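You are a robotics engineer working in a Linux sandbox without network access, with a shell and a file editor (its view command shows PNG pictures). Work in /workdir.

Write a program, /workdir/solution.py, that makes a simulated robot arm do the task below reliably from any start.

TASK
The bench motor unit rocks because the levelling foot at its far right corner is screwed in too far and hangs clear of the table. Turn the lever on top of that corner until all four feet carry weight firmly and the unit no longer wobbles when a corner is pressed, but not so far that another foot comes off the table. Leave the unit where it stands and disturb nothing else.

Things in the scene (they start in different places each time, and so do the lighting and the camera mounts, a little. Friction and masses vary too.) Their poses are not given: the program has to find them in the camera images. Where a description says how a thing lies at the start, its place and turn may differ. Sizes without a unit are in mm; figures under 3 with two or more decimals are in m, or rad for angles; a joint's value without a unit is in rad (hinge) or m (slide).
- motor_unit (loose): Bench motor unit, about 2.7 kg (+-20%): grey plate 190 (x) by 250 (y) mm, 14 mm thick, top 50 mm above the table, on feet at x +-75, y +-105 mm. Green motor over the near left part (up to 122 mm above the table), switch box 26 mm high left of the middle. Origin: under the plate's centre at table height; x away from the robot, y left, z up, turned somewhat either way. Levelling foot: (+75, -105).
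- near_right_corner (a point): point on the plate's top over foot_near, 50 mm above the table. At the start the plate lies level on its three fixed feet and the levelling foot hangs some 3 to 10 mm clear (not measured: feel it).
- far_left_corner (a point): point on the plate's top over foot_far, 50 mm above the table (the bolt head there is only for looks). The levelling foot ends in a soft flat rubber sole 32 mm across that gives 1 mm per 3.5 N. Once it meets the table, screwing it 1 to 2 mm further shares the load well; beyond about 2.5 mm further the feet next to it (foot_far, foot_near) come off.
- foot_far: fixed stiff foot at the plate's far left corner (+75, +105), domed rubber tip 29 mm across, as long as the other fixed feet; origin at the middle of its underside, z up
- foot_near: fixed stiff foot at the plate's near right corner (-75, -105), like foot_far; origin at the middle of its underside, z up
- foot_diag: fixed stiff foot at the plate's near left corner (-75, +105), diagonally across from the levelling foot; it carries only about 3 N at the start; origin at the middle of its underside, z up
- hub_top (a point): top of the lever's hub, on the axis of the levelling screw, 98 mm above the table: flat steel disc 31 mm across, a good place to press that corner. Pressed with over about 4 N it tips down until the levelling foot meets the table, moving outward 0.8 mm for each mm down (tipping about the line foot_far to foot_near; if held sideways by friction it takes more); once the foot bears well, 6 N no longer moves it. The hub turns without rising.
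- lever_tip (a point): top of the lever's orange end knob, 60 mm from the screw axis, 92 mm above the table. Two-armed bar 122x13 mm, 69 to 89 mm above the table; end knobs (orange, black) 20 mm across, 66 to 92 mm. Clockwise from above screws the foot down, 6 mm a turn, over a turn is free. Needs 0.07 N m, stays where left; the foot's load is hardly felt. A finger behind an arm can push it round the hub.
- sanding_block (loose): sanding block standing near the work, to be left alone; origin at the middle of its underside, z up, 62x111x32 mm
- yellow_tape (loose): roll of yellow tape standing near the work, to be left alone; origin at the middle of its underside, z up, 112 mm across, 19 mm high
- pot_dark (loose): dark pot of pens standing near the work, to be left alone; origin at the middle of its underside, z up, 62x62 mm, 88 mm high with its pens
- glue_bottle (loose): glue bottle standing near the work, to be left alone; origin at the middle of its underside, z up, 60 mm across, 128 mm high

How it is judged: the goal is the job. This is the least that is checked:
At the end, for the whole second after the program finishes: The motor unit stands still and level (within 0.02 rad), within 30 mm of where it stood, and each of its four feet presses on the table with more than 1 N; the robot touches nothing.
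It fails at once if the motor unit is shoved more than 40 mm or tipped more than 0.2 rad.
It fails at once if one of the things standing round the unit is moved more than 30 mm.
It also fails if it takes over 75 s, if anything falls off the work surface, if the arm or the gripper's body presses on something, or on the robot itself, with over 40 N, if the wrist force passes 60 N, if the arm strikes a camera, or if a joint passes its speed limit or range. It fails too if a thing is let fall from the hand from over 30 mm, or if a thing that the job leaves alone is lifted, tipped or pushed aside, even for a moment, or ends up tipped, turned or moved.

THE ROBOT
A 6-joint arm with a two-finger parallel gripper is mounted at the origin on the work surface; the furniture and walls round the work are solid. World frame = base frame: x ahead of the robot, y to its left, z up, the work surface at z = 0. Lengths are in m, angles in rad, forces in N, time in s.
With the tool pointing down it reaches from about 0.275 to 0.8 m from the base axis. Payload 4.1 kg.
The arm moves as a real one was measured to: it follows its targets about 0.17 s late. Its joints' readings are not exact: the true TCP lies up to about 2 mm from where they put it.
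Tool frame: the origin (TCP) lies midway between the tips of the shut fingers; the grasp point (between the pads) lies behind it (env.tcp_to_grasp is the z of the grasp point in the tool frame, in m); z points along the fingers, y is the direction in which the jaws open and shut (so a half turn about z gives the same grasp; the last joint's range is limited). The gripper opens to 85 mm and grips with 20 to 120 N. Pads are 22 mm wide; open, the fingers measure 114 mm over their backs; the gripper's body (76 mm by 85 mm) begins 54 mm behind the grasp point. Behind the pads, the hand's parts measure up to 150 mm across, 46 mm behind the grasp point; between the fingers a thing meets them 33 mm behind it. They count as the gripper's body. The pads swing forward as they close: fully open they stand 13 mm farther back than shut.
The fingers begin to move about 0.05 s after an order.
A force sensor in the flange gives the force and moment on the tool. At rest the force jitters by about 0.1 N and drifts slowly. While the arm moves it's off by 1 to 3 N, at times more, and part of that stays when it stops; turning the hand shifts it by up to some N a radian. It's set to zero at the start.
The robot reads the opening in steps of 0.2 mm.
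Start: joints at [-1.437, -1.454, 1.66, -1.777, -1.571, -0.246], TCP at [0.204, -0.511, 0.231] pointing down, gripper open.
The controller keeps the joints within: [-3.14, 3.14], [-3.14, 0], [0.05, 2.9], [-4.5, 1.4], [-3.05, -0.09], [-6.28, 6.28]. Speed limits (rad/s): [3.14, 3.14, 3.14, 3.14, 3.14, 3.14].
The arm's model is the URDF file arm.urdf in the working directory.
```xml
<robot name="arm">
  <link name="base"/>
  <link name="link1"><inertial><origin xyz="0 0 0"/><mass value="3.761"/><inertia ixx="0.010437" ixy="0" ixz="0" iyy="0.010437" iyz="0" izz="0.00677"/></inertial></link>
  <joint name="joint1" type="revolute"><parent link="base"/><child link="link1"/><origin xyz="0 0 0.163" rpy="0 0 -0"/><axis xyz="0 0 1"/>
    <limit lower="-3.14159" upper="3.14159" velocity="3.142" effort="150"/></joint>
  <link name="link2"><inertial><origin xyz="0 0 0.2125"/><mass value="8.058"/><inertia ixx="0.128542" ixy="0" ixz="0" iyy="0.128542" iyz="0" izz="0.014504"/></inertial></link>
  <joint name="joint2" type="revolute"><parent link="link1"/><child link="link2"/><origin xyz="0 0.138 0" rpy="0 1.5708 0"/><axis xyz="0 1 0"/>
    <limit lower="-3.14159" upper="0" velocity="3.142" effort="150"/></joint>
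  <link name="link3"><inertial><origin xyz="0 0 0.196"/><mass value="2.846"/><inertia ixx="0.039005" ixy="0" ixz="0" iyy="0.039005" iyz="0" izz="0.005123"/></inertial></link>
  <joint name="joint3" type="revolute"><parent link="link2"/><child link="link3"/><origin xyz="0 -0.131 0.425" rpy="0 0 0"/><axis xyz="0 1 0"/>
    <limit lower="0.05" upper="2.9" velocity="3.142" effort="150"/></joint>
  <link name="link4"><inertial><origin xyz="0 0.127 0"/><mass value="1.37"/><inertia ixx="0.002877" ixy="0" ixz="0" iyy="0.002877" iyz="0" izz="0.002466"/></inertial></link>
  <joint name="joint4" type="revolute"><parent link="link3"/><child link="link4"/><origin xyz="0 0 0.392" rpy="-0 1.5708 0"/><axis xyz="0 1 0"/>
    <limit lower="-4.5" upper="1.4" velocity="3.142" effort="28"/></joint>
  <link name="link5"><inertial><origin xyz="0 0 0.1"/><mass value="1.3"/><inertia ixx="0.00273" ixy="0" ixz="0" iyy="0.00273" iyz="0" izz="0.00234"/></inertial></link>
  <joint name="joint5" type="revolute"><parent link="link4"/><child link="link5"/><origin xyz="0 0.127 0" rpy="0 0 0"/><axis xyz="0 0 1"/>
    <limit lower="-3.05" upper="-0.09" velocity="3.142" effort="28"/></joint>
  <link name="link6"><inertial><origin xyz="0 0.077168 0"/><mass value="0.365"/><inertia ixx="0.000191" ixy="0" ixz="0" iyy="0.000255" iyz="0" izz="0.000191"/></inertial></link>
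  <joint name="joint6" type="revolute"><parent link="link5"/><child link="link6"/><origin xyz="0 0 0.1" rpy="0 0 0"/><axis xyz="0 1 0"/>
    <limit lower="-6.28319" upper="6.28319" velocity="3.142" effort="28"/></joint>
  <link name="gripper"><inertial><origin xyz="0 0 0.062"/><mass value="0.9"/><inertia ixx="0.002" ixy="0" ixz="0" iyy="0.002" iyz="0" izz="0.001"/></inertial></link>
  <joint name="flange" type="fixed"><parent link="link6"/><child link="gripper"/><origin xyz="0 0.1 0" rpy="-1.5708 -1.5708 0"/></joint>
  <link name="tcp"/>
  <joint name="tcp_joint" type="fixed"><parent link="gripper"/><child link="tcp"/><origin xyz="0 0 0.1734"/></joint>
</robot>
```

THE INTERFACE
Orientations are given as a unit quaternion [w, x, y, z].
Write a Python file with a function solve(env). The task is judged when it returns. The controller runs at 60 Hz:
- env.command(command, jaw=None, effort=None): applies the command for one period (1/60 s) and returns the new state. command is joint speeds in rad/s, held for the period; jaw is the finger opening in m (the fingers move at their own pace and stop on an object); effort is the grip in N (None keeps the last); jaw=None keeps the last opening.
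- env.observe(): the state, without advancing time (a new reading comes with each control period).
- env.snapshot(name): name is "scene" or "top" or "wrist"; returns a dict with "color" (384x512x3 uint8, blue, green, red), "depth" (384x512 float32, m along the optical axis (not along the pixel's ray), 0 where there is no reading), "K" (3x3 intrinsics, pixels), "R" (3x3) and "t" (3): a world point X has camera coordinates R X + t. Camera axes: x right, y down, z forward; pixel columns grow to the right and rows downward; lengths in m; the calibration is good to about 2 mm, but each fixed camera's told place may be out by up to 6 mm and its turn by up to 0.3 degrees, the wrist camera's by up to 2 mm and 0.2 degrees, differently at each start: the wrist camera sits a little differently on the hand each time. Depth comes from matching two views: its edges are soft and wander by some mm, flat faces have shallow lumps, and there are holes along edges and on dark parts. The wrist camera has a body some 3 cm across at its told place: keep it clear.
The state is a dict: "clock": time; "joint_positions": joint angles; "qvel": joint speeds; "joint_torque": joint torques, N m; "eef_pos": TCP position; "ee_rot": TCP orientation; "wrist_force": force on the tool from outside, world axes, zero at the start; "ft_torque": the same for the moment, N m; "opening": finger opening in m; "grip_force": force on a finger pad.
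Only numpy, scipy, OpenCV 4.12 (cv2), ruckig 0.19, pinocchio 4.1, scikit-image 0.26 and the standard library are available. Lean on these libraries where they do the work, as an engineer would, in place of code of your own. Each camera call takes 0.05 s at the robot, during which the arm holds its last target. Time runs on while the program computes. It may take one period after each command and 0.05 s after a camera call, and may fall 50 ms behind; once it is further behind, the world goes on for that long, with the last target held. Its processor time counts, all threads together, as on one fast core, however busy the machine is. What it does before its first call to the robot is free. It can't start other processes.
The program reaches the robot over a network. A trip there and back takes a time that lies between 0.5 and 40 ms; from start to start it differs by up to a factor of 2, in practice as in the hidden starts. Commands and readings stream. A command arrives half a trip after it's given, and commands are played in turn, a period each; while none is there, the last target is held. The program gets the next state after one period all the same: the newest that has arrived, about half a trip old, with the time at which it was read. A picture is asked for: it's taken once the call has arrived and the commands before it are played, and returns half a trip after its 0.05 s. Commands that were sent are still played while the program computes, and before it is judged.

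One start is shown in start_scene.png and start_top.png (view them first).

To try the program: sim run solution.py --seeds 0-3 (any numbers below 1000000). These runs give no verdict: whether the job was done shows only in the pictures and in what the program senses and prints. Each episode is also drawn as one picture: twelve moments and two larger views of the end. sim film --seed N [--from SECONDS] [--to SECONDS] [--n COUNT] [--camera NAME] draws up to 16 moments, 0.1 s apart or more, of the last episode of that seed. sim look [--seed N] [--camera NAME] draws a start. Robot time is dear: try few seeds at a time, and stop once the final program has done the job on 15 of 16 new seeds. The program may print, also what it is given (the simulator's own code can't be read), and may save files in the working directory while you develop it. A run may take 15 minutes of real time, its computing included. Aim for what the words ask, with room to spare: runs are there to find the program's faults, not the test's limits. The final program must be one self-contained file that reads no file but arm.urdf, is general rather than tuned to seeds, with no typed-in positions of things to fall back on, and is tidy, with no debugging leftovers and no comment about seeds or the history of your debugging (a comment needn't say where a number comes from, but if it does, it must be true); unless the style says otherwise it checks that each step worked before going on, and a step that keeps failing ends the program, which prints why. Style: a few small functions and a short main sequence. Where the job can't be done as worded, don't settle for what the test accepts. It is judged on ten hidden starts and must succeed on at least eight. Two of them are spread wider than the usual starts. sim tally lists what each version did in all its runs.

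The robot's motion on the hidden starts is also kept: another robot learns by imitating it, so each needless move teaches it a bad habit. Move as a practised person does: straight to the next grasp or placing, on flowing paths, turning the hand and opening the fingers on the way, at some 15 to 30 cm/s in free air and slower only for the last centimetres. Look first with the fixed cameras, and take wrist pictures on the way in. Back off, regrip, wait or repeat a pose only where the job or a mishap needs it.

View /workdir/start_scene.png

View /workdir/start_top.png

```bash
cd /workdir; ls -la; sim --help; sim run --help; sim look --help; sim film --help; nproc
```

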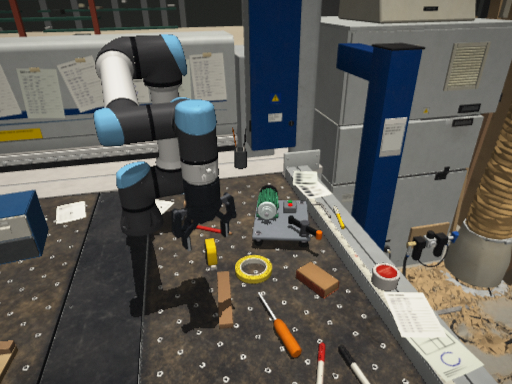

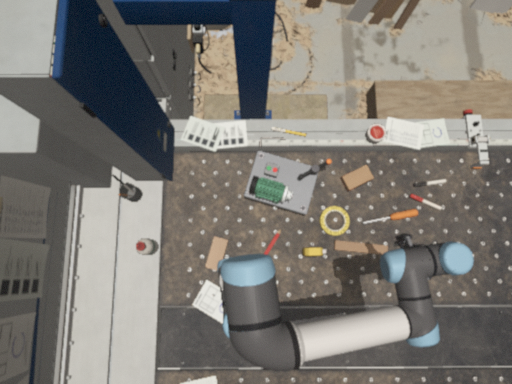

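```text
total 616
drwxr-xr-x  3 agent agent   4096 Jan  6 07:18 .
drwxr-xr-x 23 root  root    4096 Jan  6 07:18 ..
-rw-r--r--  1 agent agent   2853 Jan  1  1970 arm.urdf
drwxr-xr-x  2 agent agent   4096 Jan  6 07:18 pics
-rw-r--r--  1 agent agent 305122 Jan  1  1970 start_scene.png
-rw-r--r--  1 agent agent 305388 Jan  1  1970 start_top.png
usage: sim [-h] {run,look,film,tally} ...

positional arguments:
  {run,look,film,tally}

options:
  -h, --help            show this help message and exit
usage: sim run [-h] [--seeds SEEDS] [--film] program

positional arguments:
  program

options:
  -h, --help     show this help message and exit
  --seeds SEEDS
  --film
usage: sim look [-h] [--seed SEED] [--camera CAMERA]

options:
  -h, --help       show this help message and exit
  --seed SEED
  --camera CAMERA
usage: sim film [-h] [--seed SEED] [--from START] [--to STOP] [--n N]
                [--camera CAMERA]

options:
  -h, --help       show this help message and exit
  --seed SEED
  --from START
  --to STOP
  --n N
  --camera CAMERA
4
```

```bash
cd /workdir; mkdir -p data; cat > grab.py <<'E'
import numpy as np, pickle, time, os
def solve(env):
    s=env.observe()
    d={n:env.snapshot(n) for n in ("scene","top","wrist")}
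    d['s']=s
    k=len(os.listdir('data'))
    pickle.dump(d,open(f'data/g{k}.pkl','wb'))
    print(k,s,env.tcp_to_grasp,[a for a in dir(env) if a[0]!='_'])
    for n in ("scene","top","wrist"):
        print(n,d[n]['K'].round(1).tolist(),d[n]['R'].round(3).tolist(),(-d[n]['R'].T@d[n]['t']).round(4))
E
sim run grab.py --seeds 0-5; ls data pics; which python python3; python3 -c "import cv2,pinocchio,ruckig,matplotlib"
```

```text
seed 0: ran (1.53 s)
  peaks (forces smoothed over 0.04 s; joint_speed as a share of its limit): {'wrist_N': 0.01, 'joint_speed': 0.0}
  printed:
    0 {'clock': 0.0, 'joint_positions': array([-1.437108, -1.4535  ,  1.66002 , -1.777296, -1.5708  , -0.24612 ]), 'qvel': array([ 0.00091716, -0.00042034, -0.00177952, -0.00044311, -0.00095908,
           -0.00010035]), 'joint_torque': array([ 5.10175556e-02, -2.77898629e+01, -2.26536932e+01, -2.57791360e+00,
           -1.75777214e-02,  2.49531777e-02]), 'eef_pos': array([ 0.20390063, -0.510781  ,  0.23129605]), 'ee_rot': array([-6.35538799e-06,  8.27871506e-01, -5.60917791e-01, -8.14105645e-06]), 'wrist_force': array([0., 0., 0.]), 'ft_torque': array([-6.72903191e-05, -9.46796288e-04,  5.72726921e-04]), 'grip_force': 0.0, 'opening': 0.08549799999999999} -0.0187 ['PlanningError', 'command', 'observe', 'snapshot', 'tcp_to_grasp']
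    scene [[362.5, 0.0, 255.7], [0.0, 362.5, 194.9], [0.0, 0.0, 1.0]] [[0.971, -0.236, -0.028], [-0.134, -0.446, -0.885], [0.197, 0.863, -0.465]] [ 0.1518 -1.2191  0.7254]
    top [[355.9, 0.0, 253.4], [0.0, 355.9, 190.7], [0.0, 0.0, 1.0]] [[0.003, -1.0, 0.002], [-0.986, -0.003, -0.167], [0.167, -0.002, -0.986]] [ 0.2268 -0.0062  1.3816]
    wrist [[286.2, 0.0, 257.0], [0.0, 286.2, 183.7], [0.0, 0.0, 1.0]] [[-0.929, -0.371, 0.0], [-0.357, 0.895, 0.268], [-0.1, 0.248, -0.964]] [ 0.2313 -0.573   0.3749]
seed 1: ran (1.57 s)
  peaks (forces smoothed over 0.04 s; joint_speed as a share of its limit): {'wrist_N': 0.01, 'joint_speed': 0.0}
  printed:
    2 {'clock': 0.0, 'joint_positions': array([-1.437096, -1.4535  ,  1.659996, -1.777308, -1.5708  , -0.246096]), 'qvel': array([-0.00023507,  0.0003919 , -0.00153377,  0.00018101,  0.00224721,
            0.0013535 ]), 'joint_torque': array([  0.06452061, -27.8715158 , -22.62287454,  -2.56866631,
             0.05123082,   0.05803196]), 'eef_pos': array([ 0.20390833, -0.51079022,  0.23130886]), 'ee_rot': array([ 7.06749250e-06,  8.27868141e-01, -5.60922759e-01,  3.85175262e-06]), 'wrist_force': array([0., 0., 0.]), 'ft_torque': array([0.01097391, 0.00731552, 0.00413509]), 'grip_force': 0.0, 'opening': 0.08549799999999999} -0.0187 ['PlanningError', 'command', 'observe', 'snapshot', 'tcp_to_grasp']
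    scene [[362.5, 0.0, 255.7], [0.0, 362.5, 194.9], [0.0, 0.0, 1.0]] [[0.971, -0.238, -0.001], [-0.112, -0.454, -0.884], [0.209, 0.859, -0.468]] [ 0.168  -1.2007  0.7281]
    top [[355.9, 0.0, 253.4], [0.0, 355.9, 190.7], [0.0, 0.0, 1.0]] [[-0.019, -1.0, 0.004], [-0.99, 0.018, -0.143], [0.143, -0.007, -0.99]] [ 0.2266 -0.0169  1.3771]
    wrist [[286.2, 0.0, 257.0], [0.0, 286.2, 183.7], [0.0, 0.0, 1.0]] [[-0.929, -0.371, 0.0], [-0.357, 0.895, 0.268], [-0.1, 0.248, -0.964]] [ 0.2313 -0.573   0.3749]
seed 2: ran (1.55 s)
  peaks (forces smoothed over 0.04 s; joint_speed as a share of its limit): {'wrist_N': 0.01, 'joint_speed': 0.0}
  printed:
    3 {'clock': 0.0, 'joint_positions': array([-1.437084, -1.4535  ,  1.660008, -1.777296, -1.570812, -0.246084]), 'qvel': array([-0.00044285, -0.0006484 ,  0.00094865,  0.00085153,  0.00143985,
           -0.00132553]), 'joint_torque': array([ 5.12412477e-02, -2.79264038e+01, -2.26561266e+01, -2.57915493e+00,
           -1.19276172e-02, -4.48078663e-02]), 'eef_pos': array([ 0.2039102 , -0.51078075,  0.23130186]), 'ee_rot': array([ 2.11674777e-06,  8.27868141e-01, -5.60922759e-01, -8.61774894e-06]), 'wrist_force': array([0., 0., 0.]), 'ft_torque': array([-0.00016846,  0.00159427,  0.00120223]), 'grip_force': 0.0, 'opening': 0.08549799999999999} -0.0187 ['PlanningError', 'command', 'observe', 'snapshot', 'tcp_to_grasp']
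    scene [[362.5, 0.0, 255.7], [0.0, 362.5, 194.9], [0.0, 0.0, 1.0]] [[0.974, -0.228, 0.006], [-0.103, -0.461, -0.881], [0.203, 0.858, -0.473]] [ 0.1472 -1.2194  0.734 ]
    top [[355.9, 0.0, 253.4], [0.0, 355.9, 190.7], [0.0, 0.0, 1.0]] [[-0.029, -1.0, -0.008], [-0.986, 0.03, -0.163], [0.163, 0.003, -0.987]] [ 0.2128 -0.0244  1.406 ]
    wrist [[286.2, 0.0, 257.0], [0.0, 286.2, 183.7], [0.0, 0.0, 1.0]] [[-0.929, -0.371, 0.0], [-0.357, 0.895, 0.268], [-0.1, 0.248, -0.964]] [ 0.2313 -0.573   0.3749]
seed 3: ran (1.57 s)
  peaks (forces smoothed over 0.04 s; joint_speed as a share of its limit): {'wrist_N': 0.01, 'joint_speed': 0.0}
  printed:
    1 {'clock': 0.0, 'joint_positions': array([-1.437096, -1.4535  ,  1.659996, -1.777296, -1.570788, -0.246096]), 'qvel': array([-7.17253555e-04,  9.30691721e-04,  7.14228360e-05,  1.18321298e-03,
            1.01078708e-04, -9.34244998e-04]), 'joint_torque': array([-8.75031790e-04, -2.80186210e+01, -2.26701547e+01, -2.50929631e+00,
            1.74560049e-02, -8.88367857e-03]), 'eef_pos': array([ 0.20391114, -0.51078653,  0.23130766]), 'ee_rot': array([-1.40439331e-06,  8.27868141e-01, -5.60922759e-01,  4.32835612e-06]), 'wrist_force': array([0., 0., 0.]), 'ft_torque': array([-0.00863915,  0.00135313,  0.00658584]), 'grip_force': 0.0, 'opening': 0.08549799999999999} -0.0187 ['PlanningError', 'command', 'observe', 'snapshot', 'tcp_to_grasp']
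    scene [[362.5, 0.0, 255.7], [0.0, 362.5, 194.9], [0.0, 0.0, 1.0]] [[0.978, -0.209, 0.023], [-0.078, -0.462, -0.884], [0.196, 0.862, -0.468]] [ 0.1567 -1.2077  0.7383]
    top [[355.9, 0.0, 253.4], [0.0, 355.9, 190.7], [0.0, 0.0, 1.0]] [[-0.012, -1.0, -0.005], [-0.989, 0.013, -0.15], [0.15, 0.003, -0.989]] [ 0.2281 -0.0248  1.4009]
    wrist [[286.2, 0.0, 257.0], [0.0, 286.2, 183.7], [0.0, 0.0, 1.0]] [[-0.929, -0.371, 0.0], [-0.357, 0.895, 0.268], [-0.1, 0.248, -0.964]] [ 0.2313 -0.573   0.3749]
seed 4: ran (1.53 s)
  peaks (forces smoothed over 0.04 s; joint_speed as a share of its limit): {'wrist_N': 0.01, 'joint_speed': 0.0}
  printed:
    5 {'clock': 0.0, 'joint_positions': array([-1.437096, -1.4535  ,  1.660008, -1.777296, -1.5708  , -0.246096]), 'qvel': array([-9.81516651e-05,  4.92739968e-04, -5.84857552e-04, -4.93389202e-04,
           -3.38802196e-04,  2.95996253e-04]), 'joint_torque': array([  0.04038193, -27.97471705, -22.67043366,  -2.55446178,
            -0.06761471,  -0.03402856]), 'eef_pos': array([ 0.20390733, -0.51078276,  0.23130186]), 'ee_rot': array([-1.88099680e-06,  8.27868141e-01, -5.60922759e-01, -4.14352969e-06]), 'wrist_force': array([0., 0., 0.]), 'ft_torque': array([ 0.00153252, -0.00286632,  0.01341296]), 'grip_force': 0.0, 'opening': 0.08549799999999999} -0.0187 ['PlanningError', 'command', 'observe', 'snapshot', 'tcp_to_grasp']
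    scene [[362.5, 0.0, 255.7], [0.0, 362.5, 194.9], [0.0, 0.0, 1.0]] [[0.973, -0.229, 0.003], [-0.11, -0.477, -0.872], [0.201, 0.848, -0.49]] [ 0.1632 -1.1969  0.7497]
    top [[355.9, 0.0, 253.4], [0.0, 355.9, 190.7], [0.0, 0.0, 1.0]] [[-0.033, -0.999, 0.004], [-0.985, 0.032, -0.169], [0.169, -0.009, -0.986]] [ 0.2287 -0.0187  1.3737]
    wrist [[286.2, 0.0, 257.0], [0.0, 286.2, 183.7], [0.0, 0.0, 1.0]] [[-0.929, -0.371, 0.0], [-0.357, 0.895, 0.268], [-0.1, 0.248, -0.964]] [ 0.2313 -0.573   0.3749]
seed 5: ran (1.57 s)
  peaks (forces smoothed over 0.04 s; joint_speed as a share of its limit): {'wrist_N': 0.01, 'joint_speed': 0.0}
  printed:
    4 {'clock': 0.0, 'joint_positions': array([-1.437096, -1.4535  ,  1.660008, -1.77732 , -1.570788, -0.246108]), 'qvel': array([ 0.00053672,  0.00185667, -0.00092325, -0.0012368 ,  0.00094377,
           -0.00012655]), 'joint_torque': array([  0.04654113, -28.08884136, -22.73280222,  -2.52576191,
            -0.08432713,   0.02903557]), 'eef_pos': array([ 0.20391145, -0.51078883,  0.23130426]), 'ee_rot': array([ 3.06990130e-06,  8.27871506e-01, -5.60917791e-01,  8.32597885e-06]), 'wrist_force': array([0., 0., 0.]), 'ft_torque': array([-0.01290851, -0.00454007, -0.00110128]), 'grip_force': 0.0, 'opening': 0.08549799999999999} -0.0187 ['PlanningError', 'command', 'observe', 'snapshot', 'tcp_to_grasp']
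    scene [[362.5, 0.0, 255.7], [0.0, 362.5, 194.9], [0.0, 0.0, 1.0]] [[0.968, -0.25, -0.013], [-0.126, -0.44, -0.889], [0.216, 0.863, -0.457]] [ 0.1587 -1.1915  0.7267]
    top [[355.9, 0.0, 253.4], [0.0, 355.9, 190.7], [0.0, 0.0, 1.0]] [[-0.02, -1.0, 0.001], [-0.984, 0.019, -0.175], [0.175, -0.004, -0.985]] [ 0.2032 -0.0185  1.4037]
    wrist [[286.2, 0.0, 257.0], [0.0, 286.2, 183.7], [0.0, 0.0, 1.0]] [[-0.929, -0.371, 0.0], [-0.357, 0.895, 0.268], [-0.1, 0.248, -0.964]] [ 0.2313 -0.573   0.3749]
6 run
data:
g0.pkl
g1.pkl
g2.pkl
g3.pkl
g4.pkl
g5.pkl

pics:
/bin/python
/bin/python3
Traceback (most recent call last):
  File "<string>", line 1, in <module>
    import cv2,pinocchio,ruckig,matplotlib
ModuleNotFoundError: No module named 'matplotlib'
```

```bash
cd /workdir; cat > view.py <<'E'
import numpy as np,pickle,cv2
def cloud(s):
    K=s['K'];v,u=np.mgrid[:384,:512];z=s['depth']
    P=np.stack([(u-K[0,2])/K[0,0]*z,(v-K[1,2])/K[1,1]*z,z],-1)
    return (P-s['t'])@s['R']
if __name__=='__main__':
  rows=[]
  for k in range(6):
    d=pickle.load(open(f'data/g{k}.pkl','rb'));s=d['top'];P=cloud(s)
    h=cv2.applyColorMap(np.clip(P[...,2]/0.13*255,0,255).astype('u1'),cv2.COLORMAP_JET);h[s['depth']==0]=0
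    sl=np.s_[120:270,200:390]
    a=[cv2.resize(x[sl],None,fx=2.5,fy=2.5,interpolation=cv2.INTER_NEAREST) for x in (s['color'],h)]
    rows.append(np.hstack(a))
  cv2.imwrite('v.png',np.vstack([np.hstack(rows[i:i+2]) for i in (0,2,4)]))
E
python view.py; sim look --seed 1 --camera wrist;sim look --seed 1; ls pics
```

View /workdir/v.png

```text
picture: /workdir/pics/look_1.png
picture: /workdir/pics/look_2.png
look_1.png
look_2.png
```

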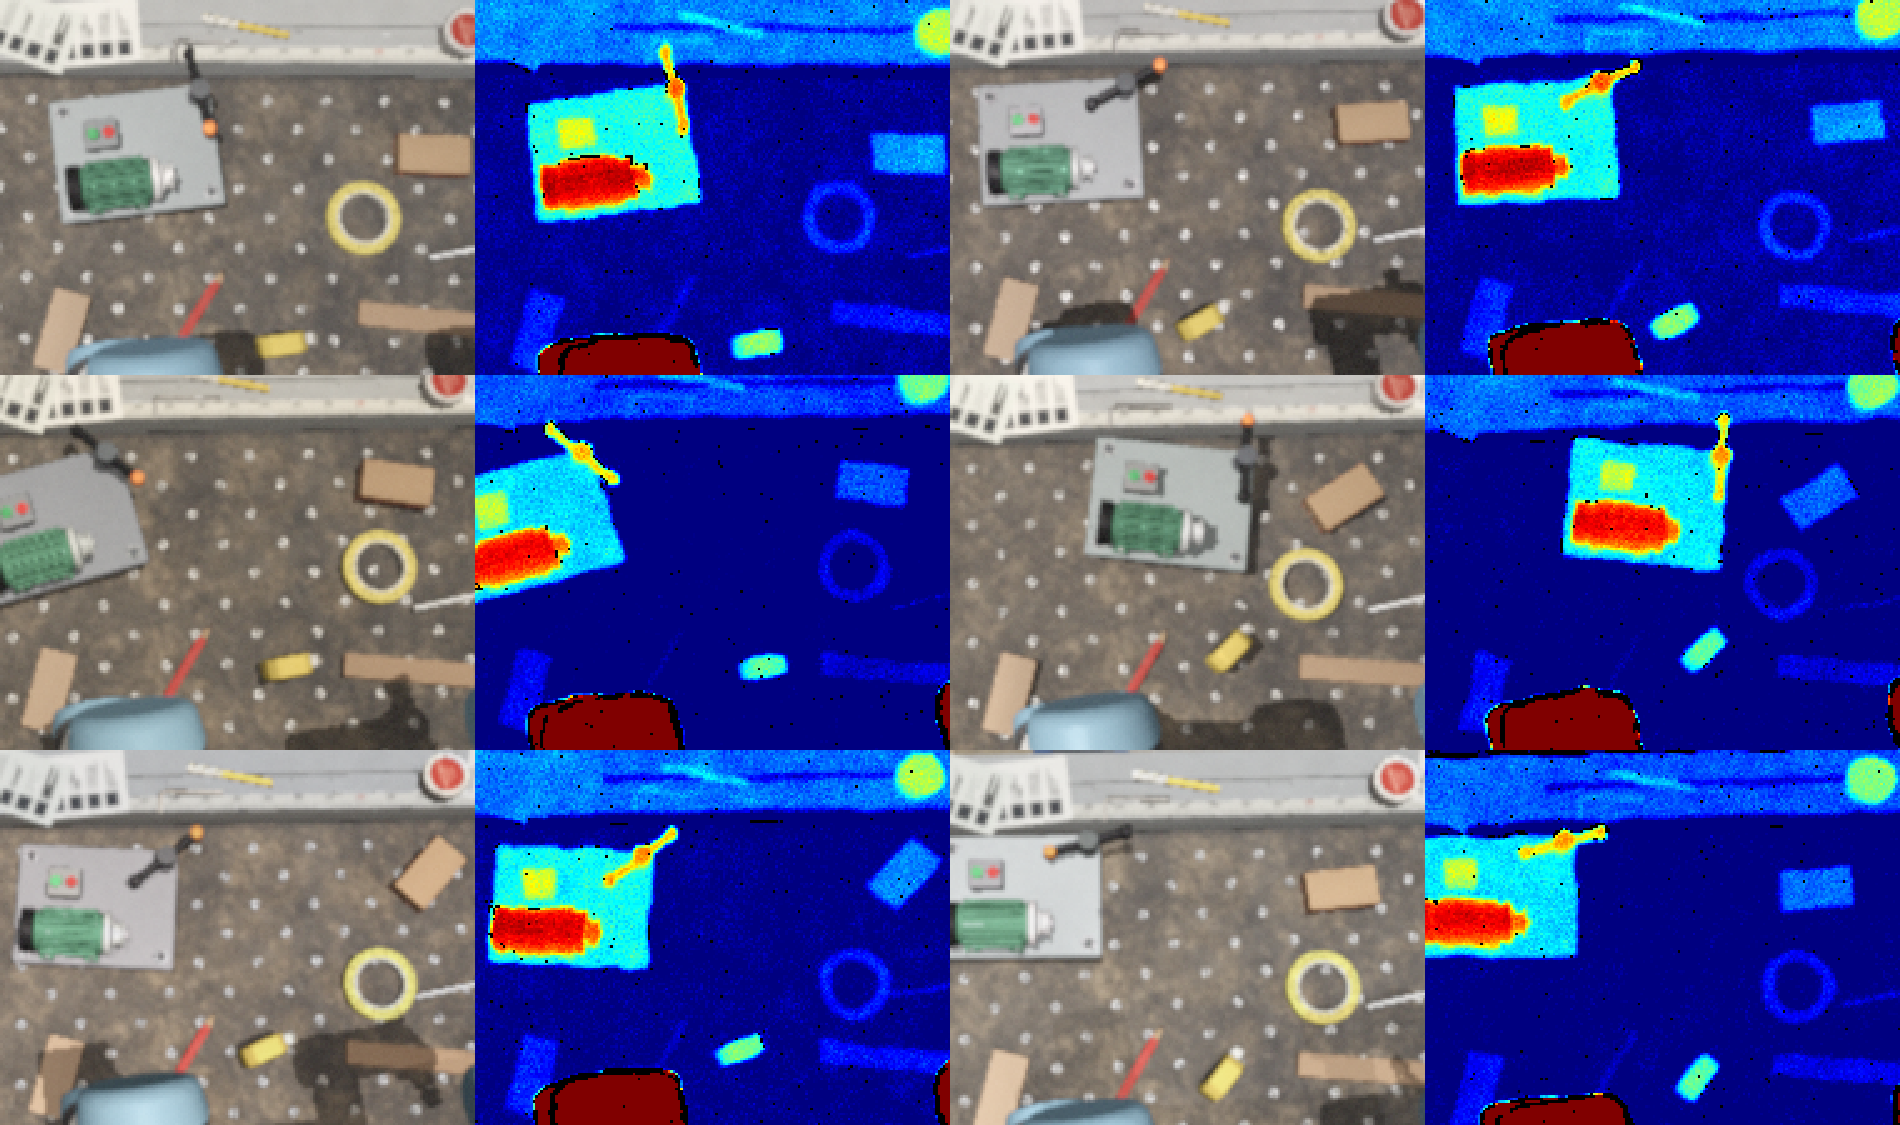

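```bash
cd /workdir; cat > v2.py <<'E'
from view import *
d=pickle.load(open('data/g2.pkl','rb'))
im=np.zeros((700,700),'f4')-.1
for n in('top','scene'):
    P=cloud(d[n])[d[n]['depth']>0];P=P[(P[:,2]<1.2)]
    r=((1.1-P[:,0])*500).astype(int);c=((0.7-P[:,1])*500).astype(int);m=(r>0)&(r<699)&(c>0)&(c<699)
    for a in(0,1):
      for b in (0,1): np.maximum.at(im,(r[m]+a,c[m]+b),P[m,2])
    m=(P[:,0]>.3)&(P[:,0]<.9)&(abs(P[:,1])<.3)&(P[:,2]>.14)
    Q=P[m]
    for z in np.arange(.14,1.2,.1):
        q=Q[(Q[:,2]>z)&(Q[:,2]<z+.1)&(Q[:,0]>.45)]
        if len(q):print(n,round(z,2),q.min(0).round(2),q.max(0).round(2))
h=cv2.applyColorMap(np.clip((im+.1)*300,0,255).astype('u1'),cv2.COLORMAP_JET)
cv2.imwrite('v.png',np.hstack([h,cv2.resize(d['wrist']['color'],(933,700))]))
E
python v2.py
```

View /workdir/v.png

```text
top 0.14 [ 0.46 -0.09  0.14] [0.88 0.3  0.24]
top 0.24 [ 0.46 -0.1   0.24] [0.9  0.3  0.34]
top 0.34 [ 0.47 -0.09  0.34] [0.9  0.3  0.44]
top 0.44 [ 0.47 -0.09  0.44] [0.88 0.3  0.54]
top 0.54 [0.47 0.25 0.54] [0.73 0.3  0.64]
top 0.64 [0.47 0.25 0.64] [0.71 0.3  0.74]
top 0.74 [0.46 0.24 0.74] [0.69 0.3  0.84]
top 0.84 [0.47 0.25 0.84] [0.63 0.3  0.9 ]
scene 0.14 [ 0.47 -0.11  0.14] [0.9  0.3  0.24]
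scene 0.24 [ 0.46 -0.11  0.24] [0.9  0.3  0.34]
scene 0.34 [ 0.47 -0.11  0.34] [0.9  0.3  0.44]
scene 0.44 [ 0.47 -0.11  0.44] [0.9  0.3  0.54]
scene 0.54 [ 0.47 -0.1   0.54] [0.9  0.3  0.64]
scene 0.64 [0.47 0.23 0.64] [0.69 0.3  0.74]
```

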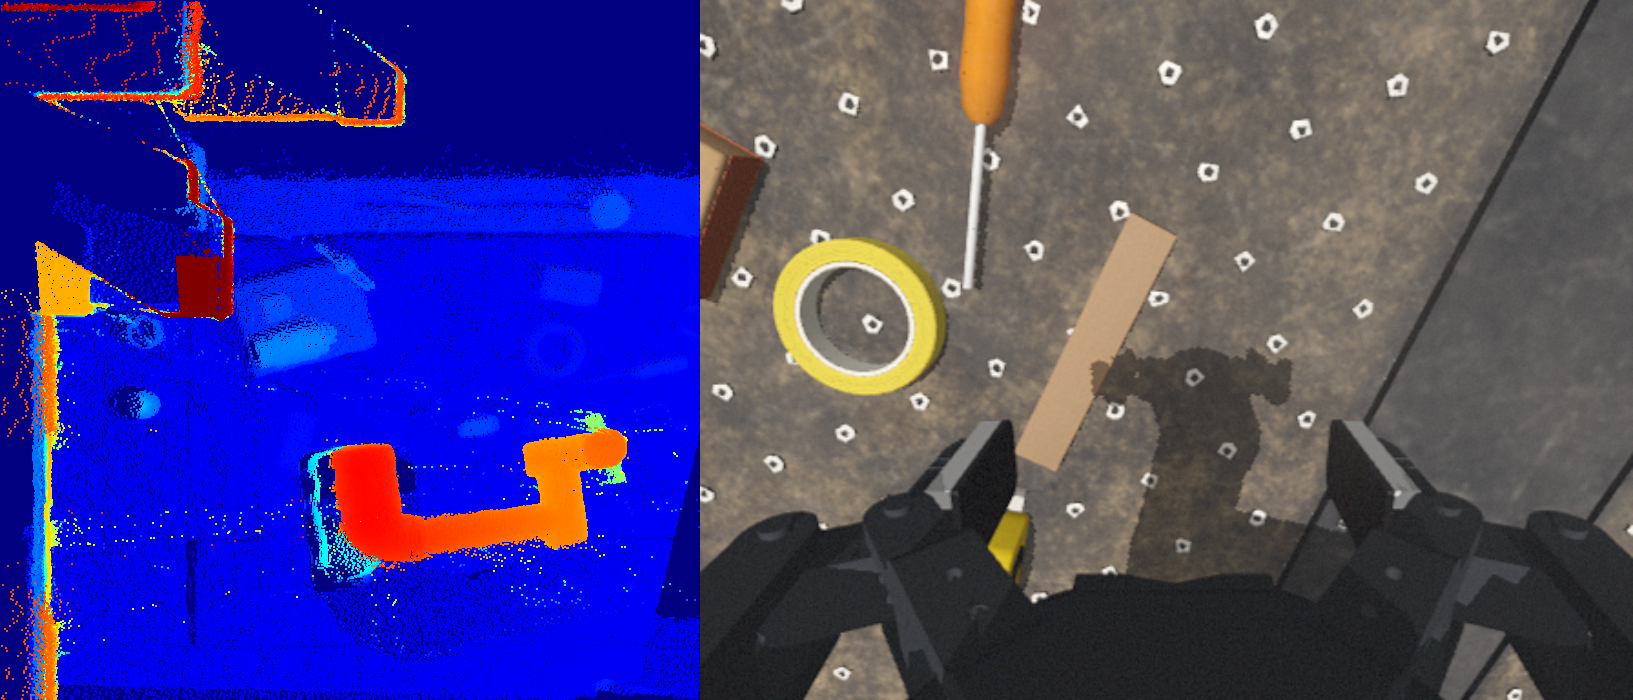

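```bash
cd /workdir; cat > lib.py <<'E'
import cv2
import numpy as np
import pinocchio as pin
DT=1/60
UP=np.array([0,0,1.])
def heading(a): return np.array([np.cos(a),np.sin(a),0.])
class Arm:
    def __init__(self, env):
        self.env=env
        self.model=pin.buildModelFromUrdf("arm.urdf"); self.data=self.model.createData()
        self.tcp=self.model.getFrameId("tcp")
        self.state=env.observe()
        self.q=np.array(self.state["joint_positions"])
        pin.framesForwardKinematics(self.model,self.data,self.q)
        T=self.data.oMf[self.tcp]
        self.pose=np.r_[T.translation,np.arctan2(T.rotation[1,0],T.rotation[0,0])]
        self.log=[];self.tag=0
    def step(self,pose):
        R=pin.rpy.rpyToMatrix(np.pi,0,pose[3]); q=self.q.copy()
        for _ in range(2):
            pin.framesForwardKinematics(self.model,self.data,q)
            T=self.data.oMf[self.tcp]
            e=np.r_[pose[:3]-T.translation,pin.log3(R@T.rotation.T)]
            J=pin.computeFrameJacobian(self.model,self.data,q,self.tcp,pin.LOCAL_WORLD_ALIGNED)
            q+=np.linalg.solve(J,e)
        s=self.state=self.env.command((q-self.q)/DT,jaw=0.0,effort=40)
        self.q,self.pose=q,np.array(pose)
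        self.log.append(np.r_[s['clock'],self.tag,pose,s['eef_pos'],s['wrist_force'],s['ft_torque'],s['qvel']])
    def plan(self,legs,blend=0.3):
        pts=[self.pose]+[np.r_[p,self.pose[3]][:4] for p,_ in legs]
        pts=np.array(pts)
        t=np.r_[0,np.cumsum(np.linalg.norm(np.diff(pts[:,:3],axis=0),axis=1)/[v for _,v in legs])]
        w=np.hanning(round(blend/DT)+2)[1:-1]; w/=w.sum()
        ts=np.arange(2-len(w),t[-1]/DT+len(w))*DT
        return np.stack([np.convolve(np.interp(ts,t,c),w,'valid') for c in pts.T],1)
    def move(self,legs,blend=0.3):
        for p in self.plan(legs,blend): self.step(p)
    def wait(self,t):
        for _ in range(round(t/DT)): self.step(self.pose)
def cloud(s):
    K=s['K'];v,u=np.mgrid[:384,:512];z=s['depth']
    P=np.stack([(u-K[0,2])/K[0,0]*z,(v-K[1,2])/K[1,1]*z,z],-1)
    P=(P-s['t'])@s['R']; P[z==0]=np.nan
    return P
def find_unit(s):
    P=cloud(s); x,y,z=np.moveaxis(P,-1,0)
    bench=(x>.25)&(x<.8)&(abs(y)<.45)
    z-=np.median(z[bench&(abs(z)<.02)])
    raised=(bench&(z>.038)&(z<.135)).astype('u1')
    raised=cv2.morphologyEx(raised,cv2.MORPH_CLOSE,np.ones((3,3)))
    raised=cv2.morphologyEx(raised,cv2.MORPH_OPEN,cv2.getStructuringElement(cv2.MORPH_ELLIPSE,(13,13)))
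    n,lab=cv2.connectedComponents(raised)
    flat=(abs(z-.05)<.008)&(lab>0)
    k=np.bincount(lab[flat]).argmax()
    c,size,a=cv2.minAreaRect(P[flat&(lab==k)][:,:2].astype('f4'))
    yaw=np.radians(a)+(np.pi/2 if size[0]>size[1] else 0)
    yaw=(yaw+np.pi/2)%np.pi-np.pi/2
    hub=np.r_[c,0]+.075*heading(yaw)-.105*heading(yaw+np.pi/2)
    L=P[(np.hypot(x-hub[0],y-hub[1])<.085)&(z>.072)&(z<.11)]
    m=L[:,:2].mean(0); v=np.linalg.svd(L[:,:2]-m,full_matrices=False)[2][0]
    print('unit',np.round(c,3),np.round(sorted(size),3),round(yaw,3),hub.round(4),m.round(4),np.arctan2(v[1],v[0])%np.pi,len(L))
    return np.r_[m,.098],yaw,np.arctan2(v[1],v[0])
E
python -c "
from lib import *;import pickle
for k in range(6): find_unit(pickle.load(open(f'data/g{k}.pkl','rb'))['top'])"
cat > e1_main.py <<'E'
import pickle
def solve(env):
    arm=Arm(env);D={}
    D['top']=env.snapshot('top')
    hub,yaw,ang=find_unit(D['top'])
    out=yaw-np.arctan2(75,105)
    arm.move([(np.r_[hub+.08*UP,out],.28)],.6)
    D['w0']=env.snapshot('wrist'); arm.wait(.5); D['w1']=env.snapshot('wrist')
    arm.move([(hub+.04*UP,.1)]);arm.wait(.4); D['w2']=env.snapshot('wrist')
    D['log']=np.array(arm.log);D['hub']=hub;D['yaw']=yaw
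    pickle.dump(D,open(f'data/e1_{hub[1]:.3f}.pkl','wb'))
E
cat lib.py e1_main.py > e1.py; sim run e1.py --seeds 1-3; ls data pics
```

```text
unit [ 0.494 -0.013] [0.189 0.246] 0.132 [ 0.5819 -0.1071  0.    ] [ 0.5788 -0.1066] 0.21267888890661002 143
unit [0.493 0.015] [0.189 0.245] 0.045 [ 0.5726 -0.0864  0.    ] [ 0.5682 -0.0799] 2.0443623863973226 150
unit [0.467 0.097] [0.189 0.247] 0.268 [0.567  0.0153 0.    ] [0.5636 0.0122] 0.8613401988107201 137
unit [ 0.514 -0.157] [0.192 0.245] -0.145 [ 0.5735 -0.2721  0.    ] [ 0.5704 -0.2716] 3.015208283957577 133
unit [0.481 0.036] [0.186 0.248] -0.074 [ 0.548  -0.0741  0.    ] [ 0.5429 -0.0699] 2.2225164470054417 140
unit [0.511 0.066] [0.188 0.248] -0.031 [ 0.5826 -0.0414  0.    ] [ 0.5796 -0.0372] 1.817657690730425 153
seed 1: ran (6.12 s)
  peaks (forces smoothed over 0.04 s; joint_speed as a share of its limit): {'wrist_N': 0.96, 'joint_speed': 0.2}
  printed:
    unit [0.467 0.096] [0.188 0.248] 0.253 [0.5659 0.0134 0.    ] [0.5644 0.0143] 0.845910022957324 135
seed 2: ran (5.38 s)
  peaks (forces smoothed over 0.04 s; joint_speed as a share of its limit): {'wrist_N': 0.96, 'joint_speed': 0.17}
  printed:
    unit [ 0.514 -0.158] [0.189 0.249] -0.152 [ 0.5721 -0.2734  0.    ] [ 0.5721 -0.2717] 3.0498653797651243 135
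seed 3: ran (5.87 s)
  peaks (forces smoothed over 0.04 s; joint_speed as a share of its limit): {'wrist_N': 0.96, 'joint_speed': 0.19}
  printed:
    unit [0.493 0.016] [0.188 0.246] 0.043 [ 0.5728 -0.0852  0.    ] [ 0.5689 -0.0806] 2.0646194321328153 156
seed 1 drawn, picture: /workdir/pics/film_9_1.png
seed 2 drawn, picture: /workdir/pics/film_9_2.png
seed 3 drawn, picture: /workdir/pics/film_9_3.png
3 run
data:
e1_-0.081.pkl
e1_-0.272.pkl
e1_0.014.pkl
g0.pkl
g1.pkl
g2.pkl
g3.pkl
g4.pkl
g5.pkl

pics:
film_9_1.png
film_9_2.png
film_9_3.png
look_1.png
look_2.png
```

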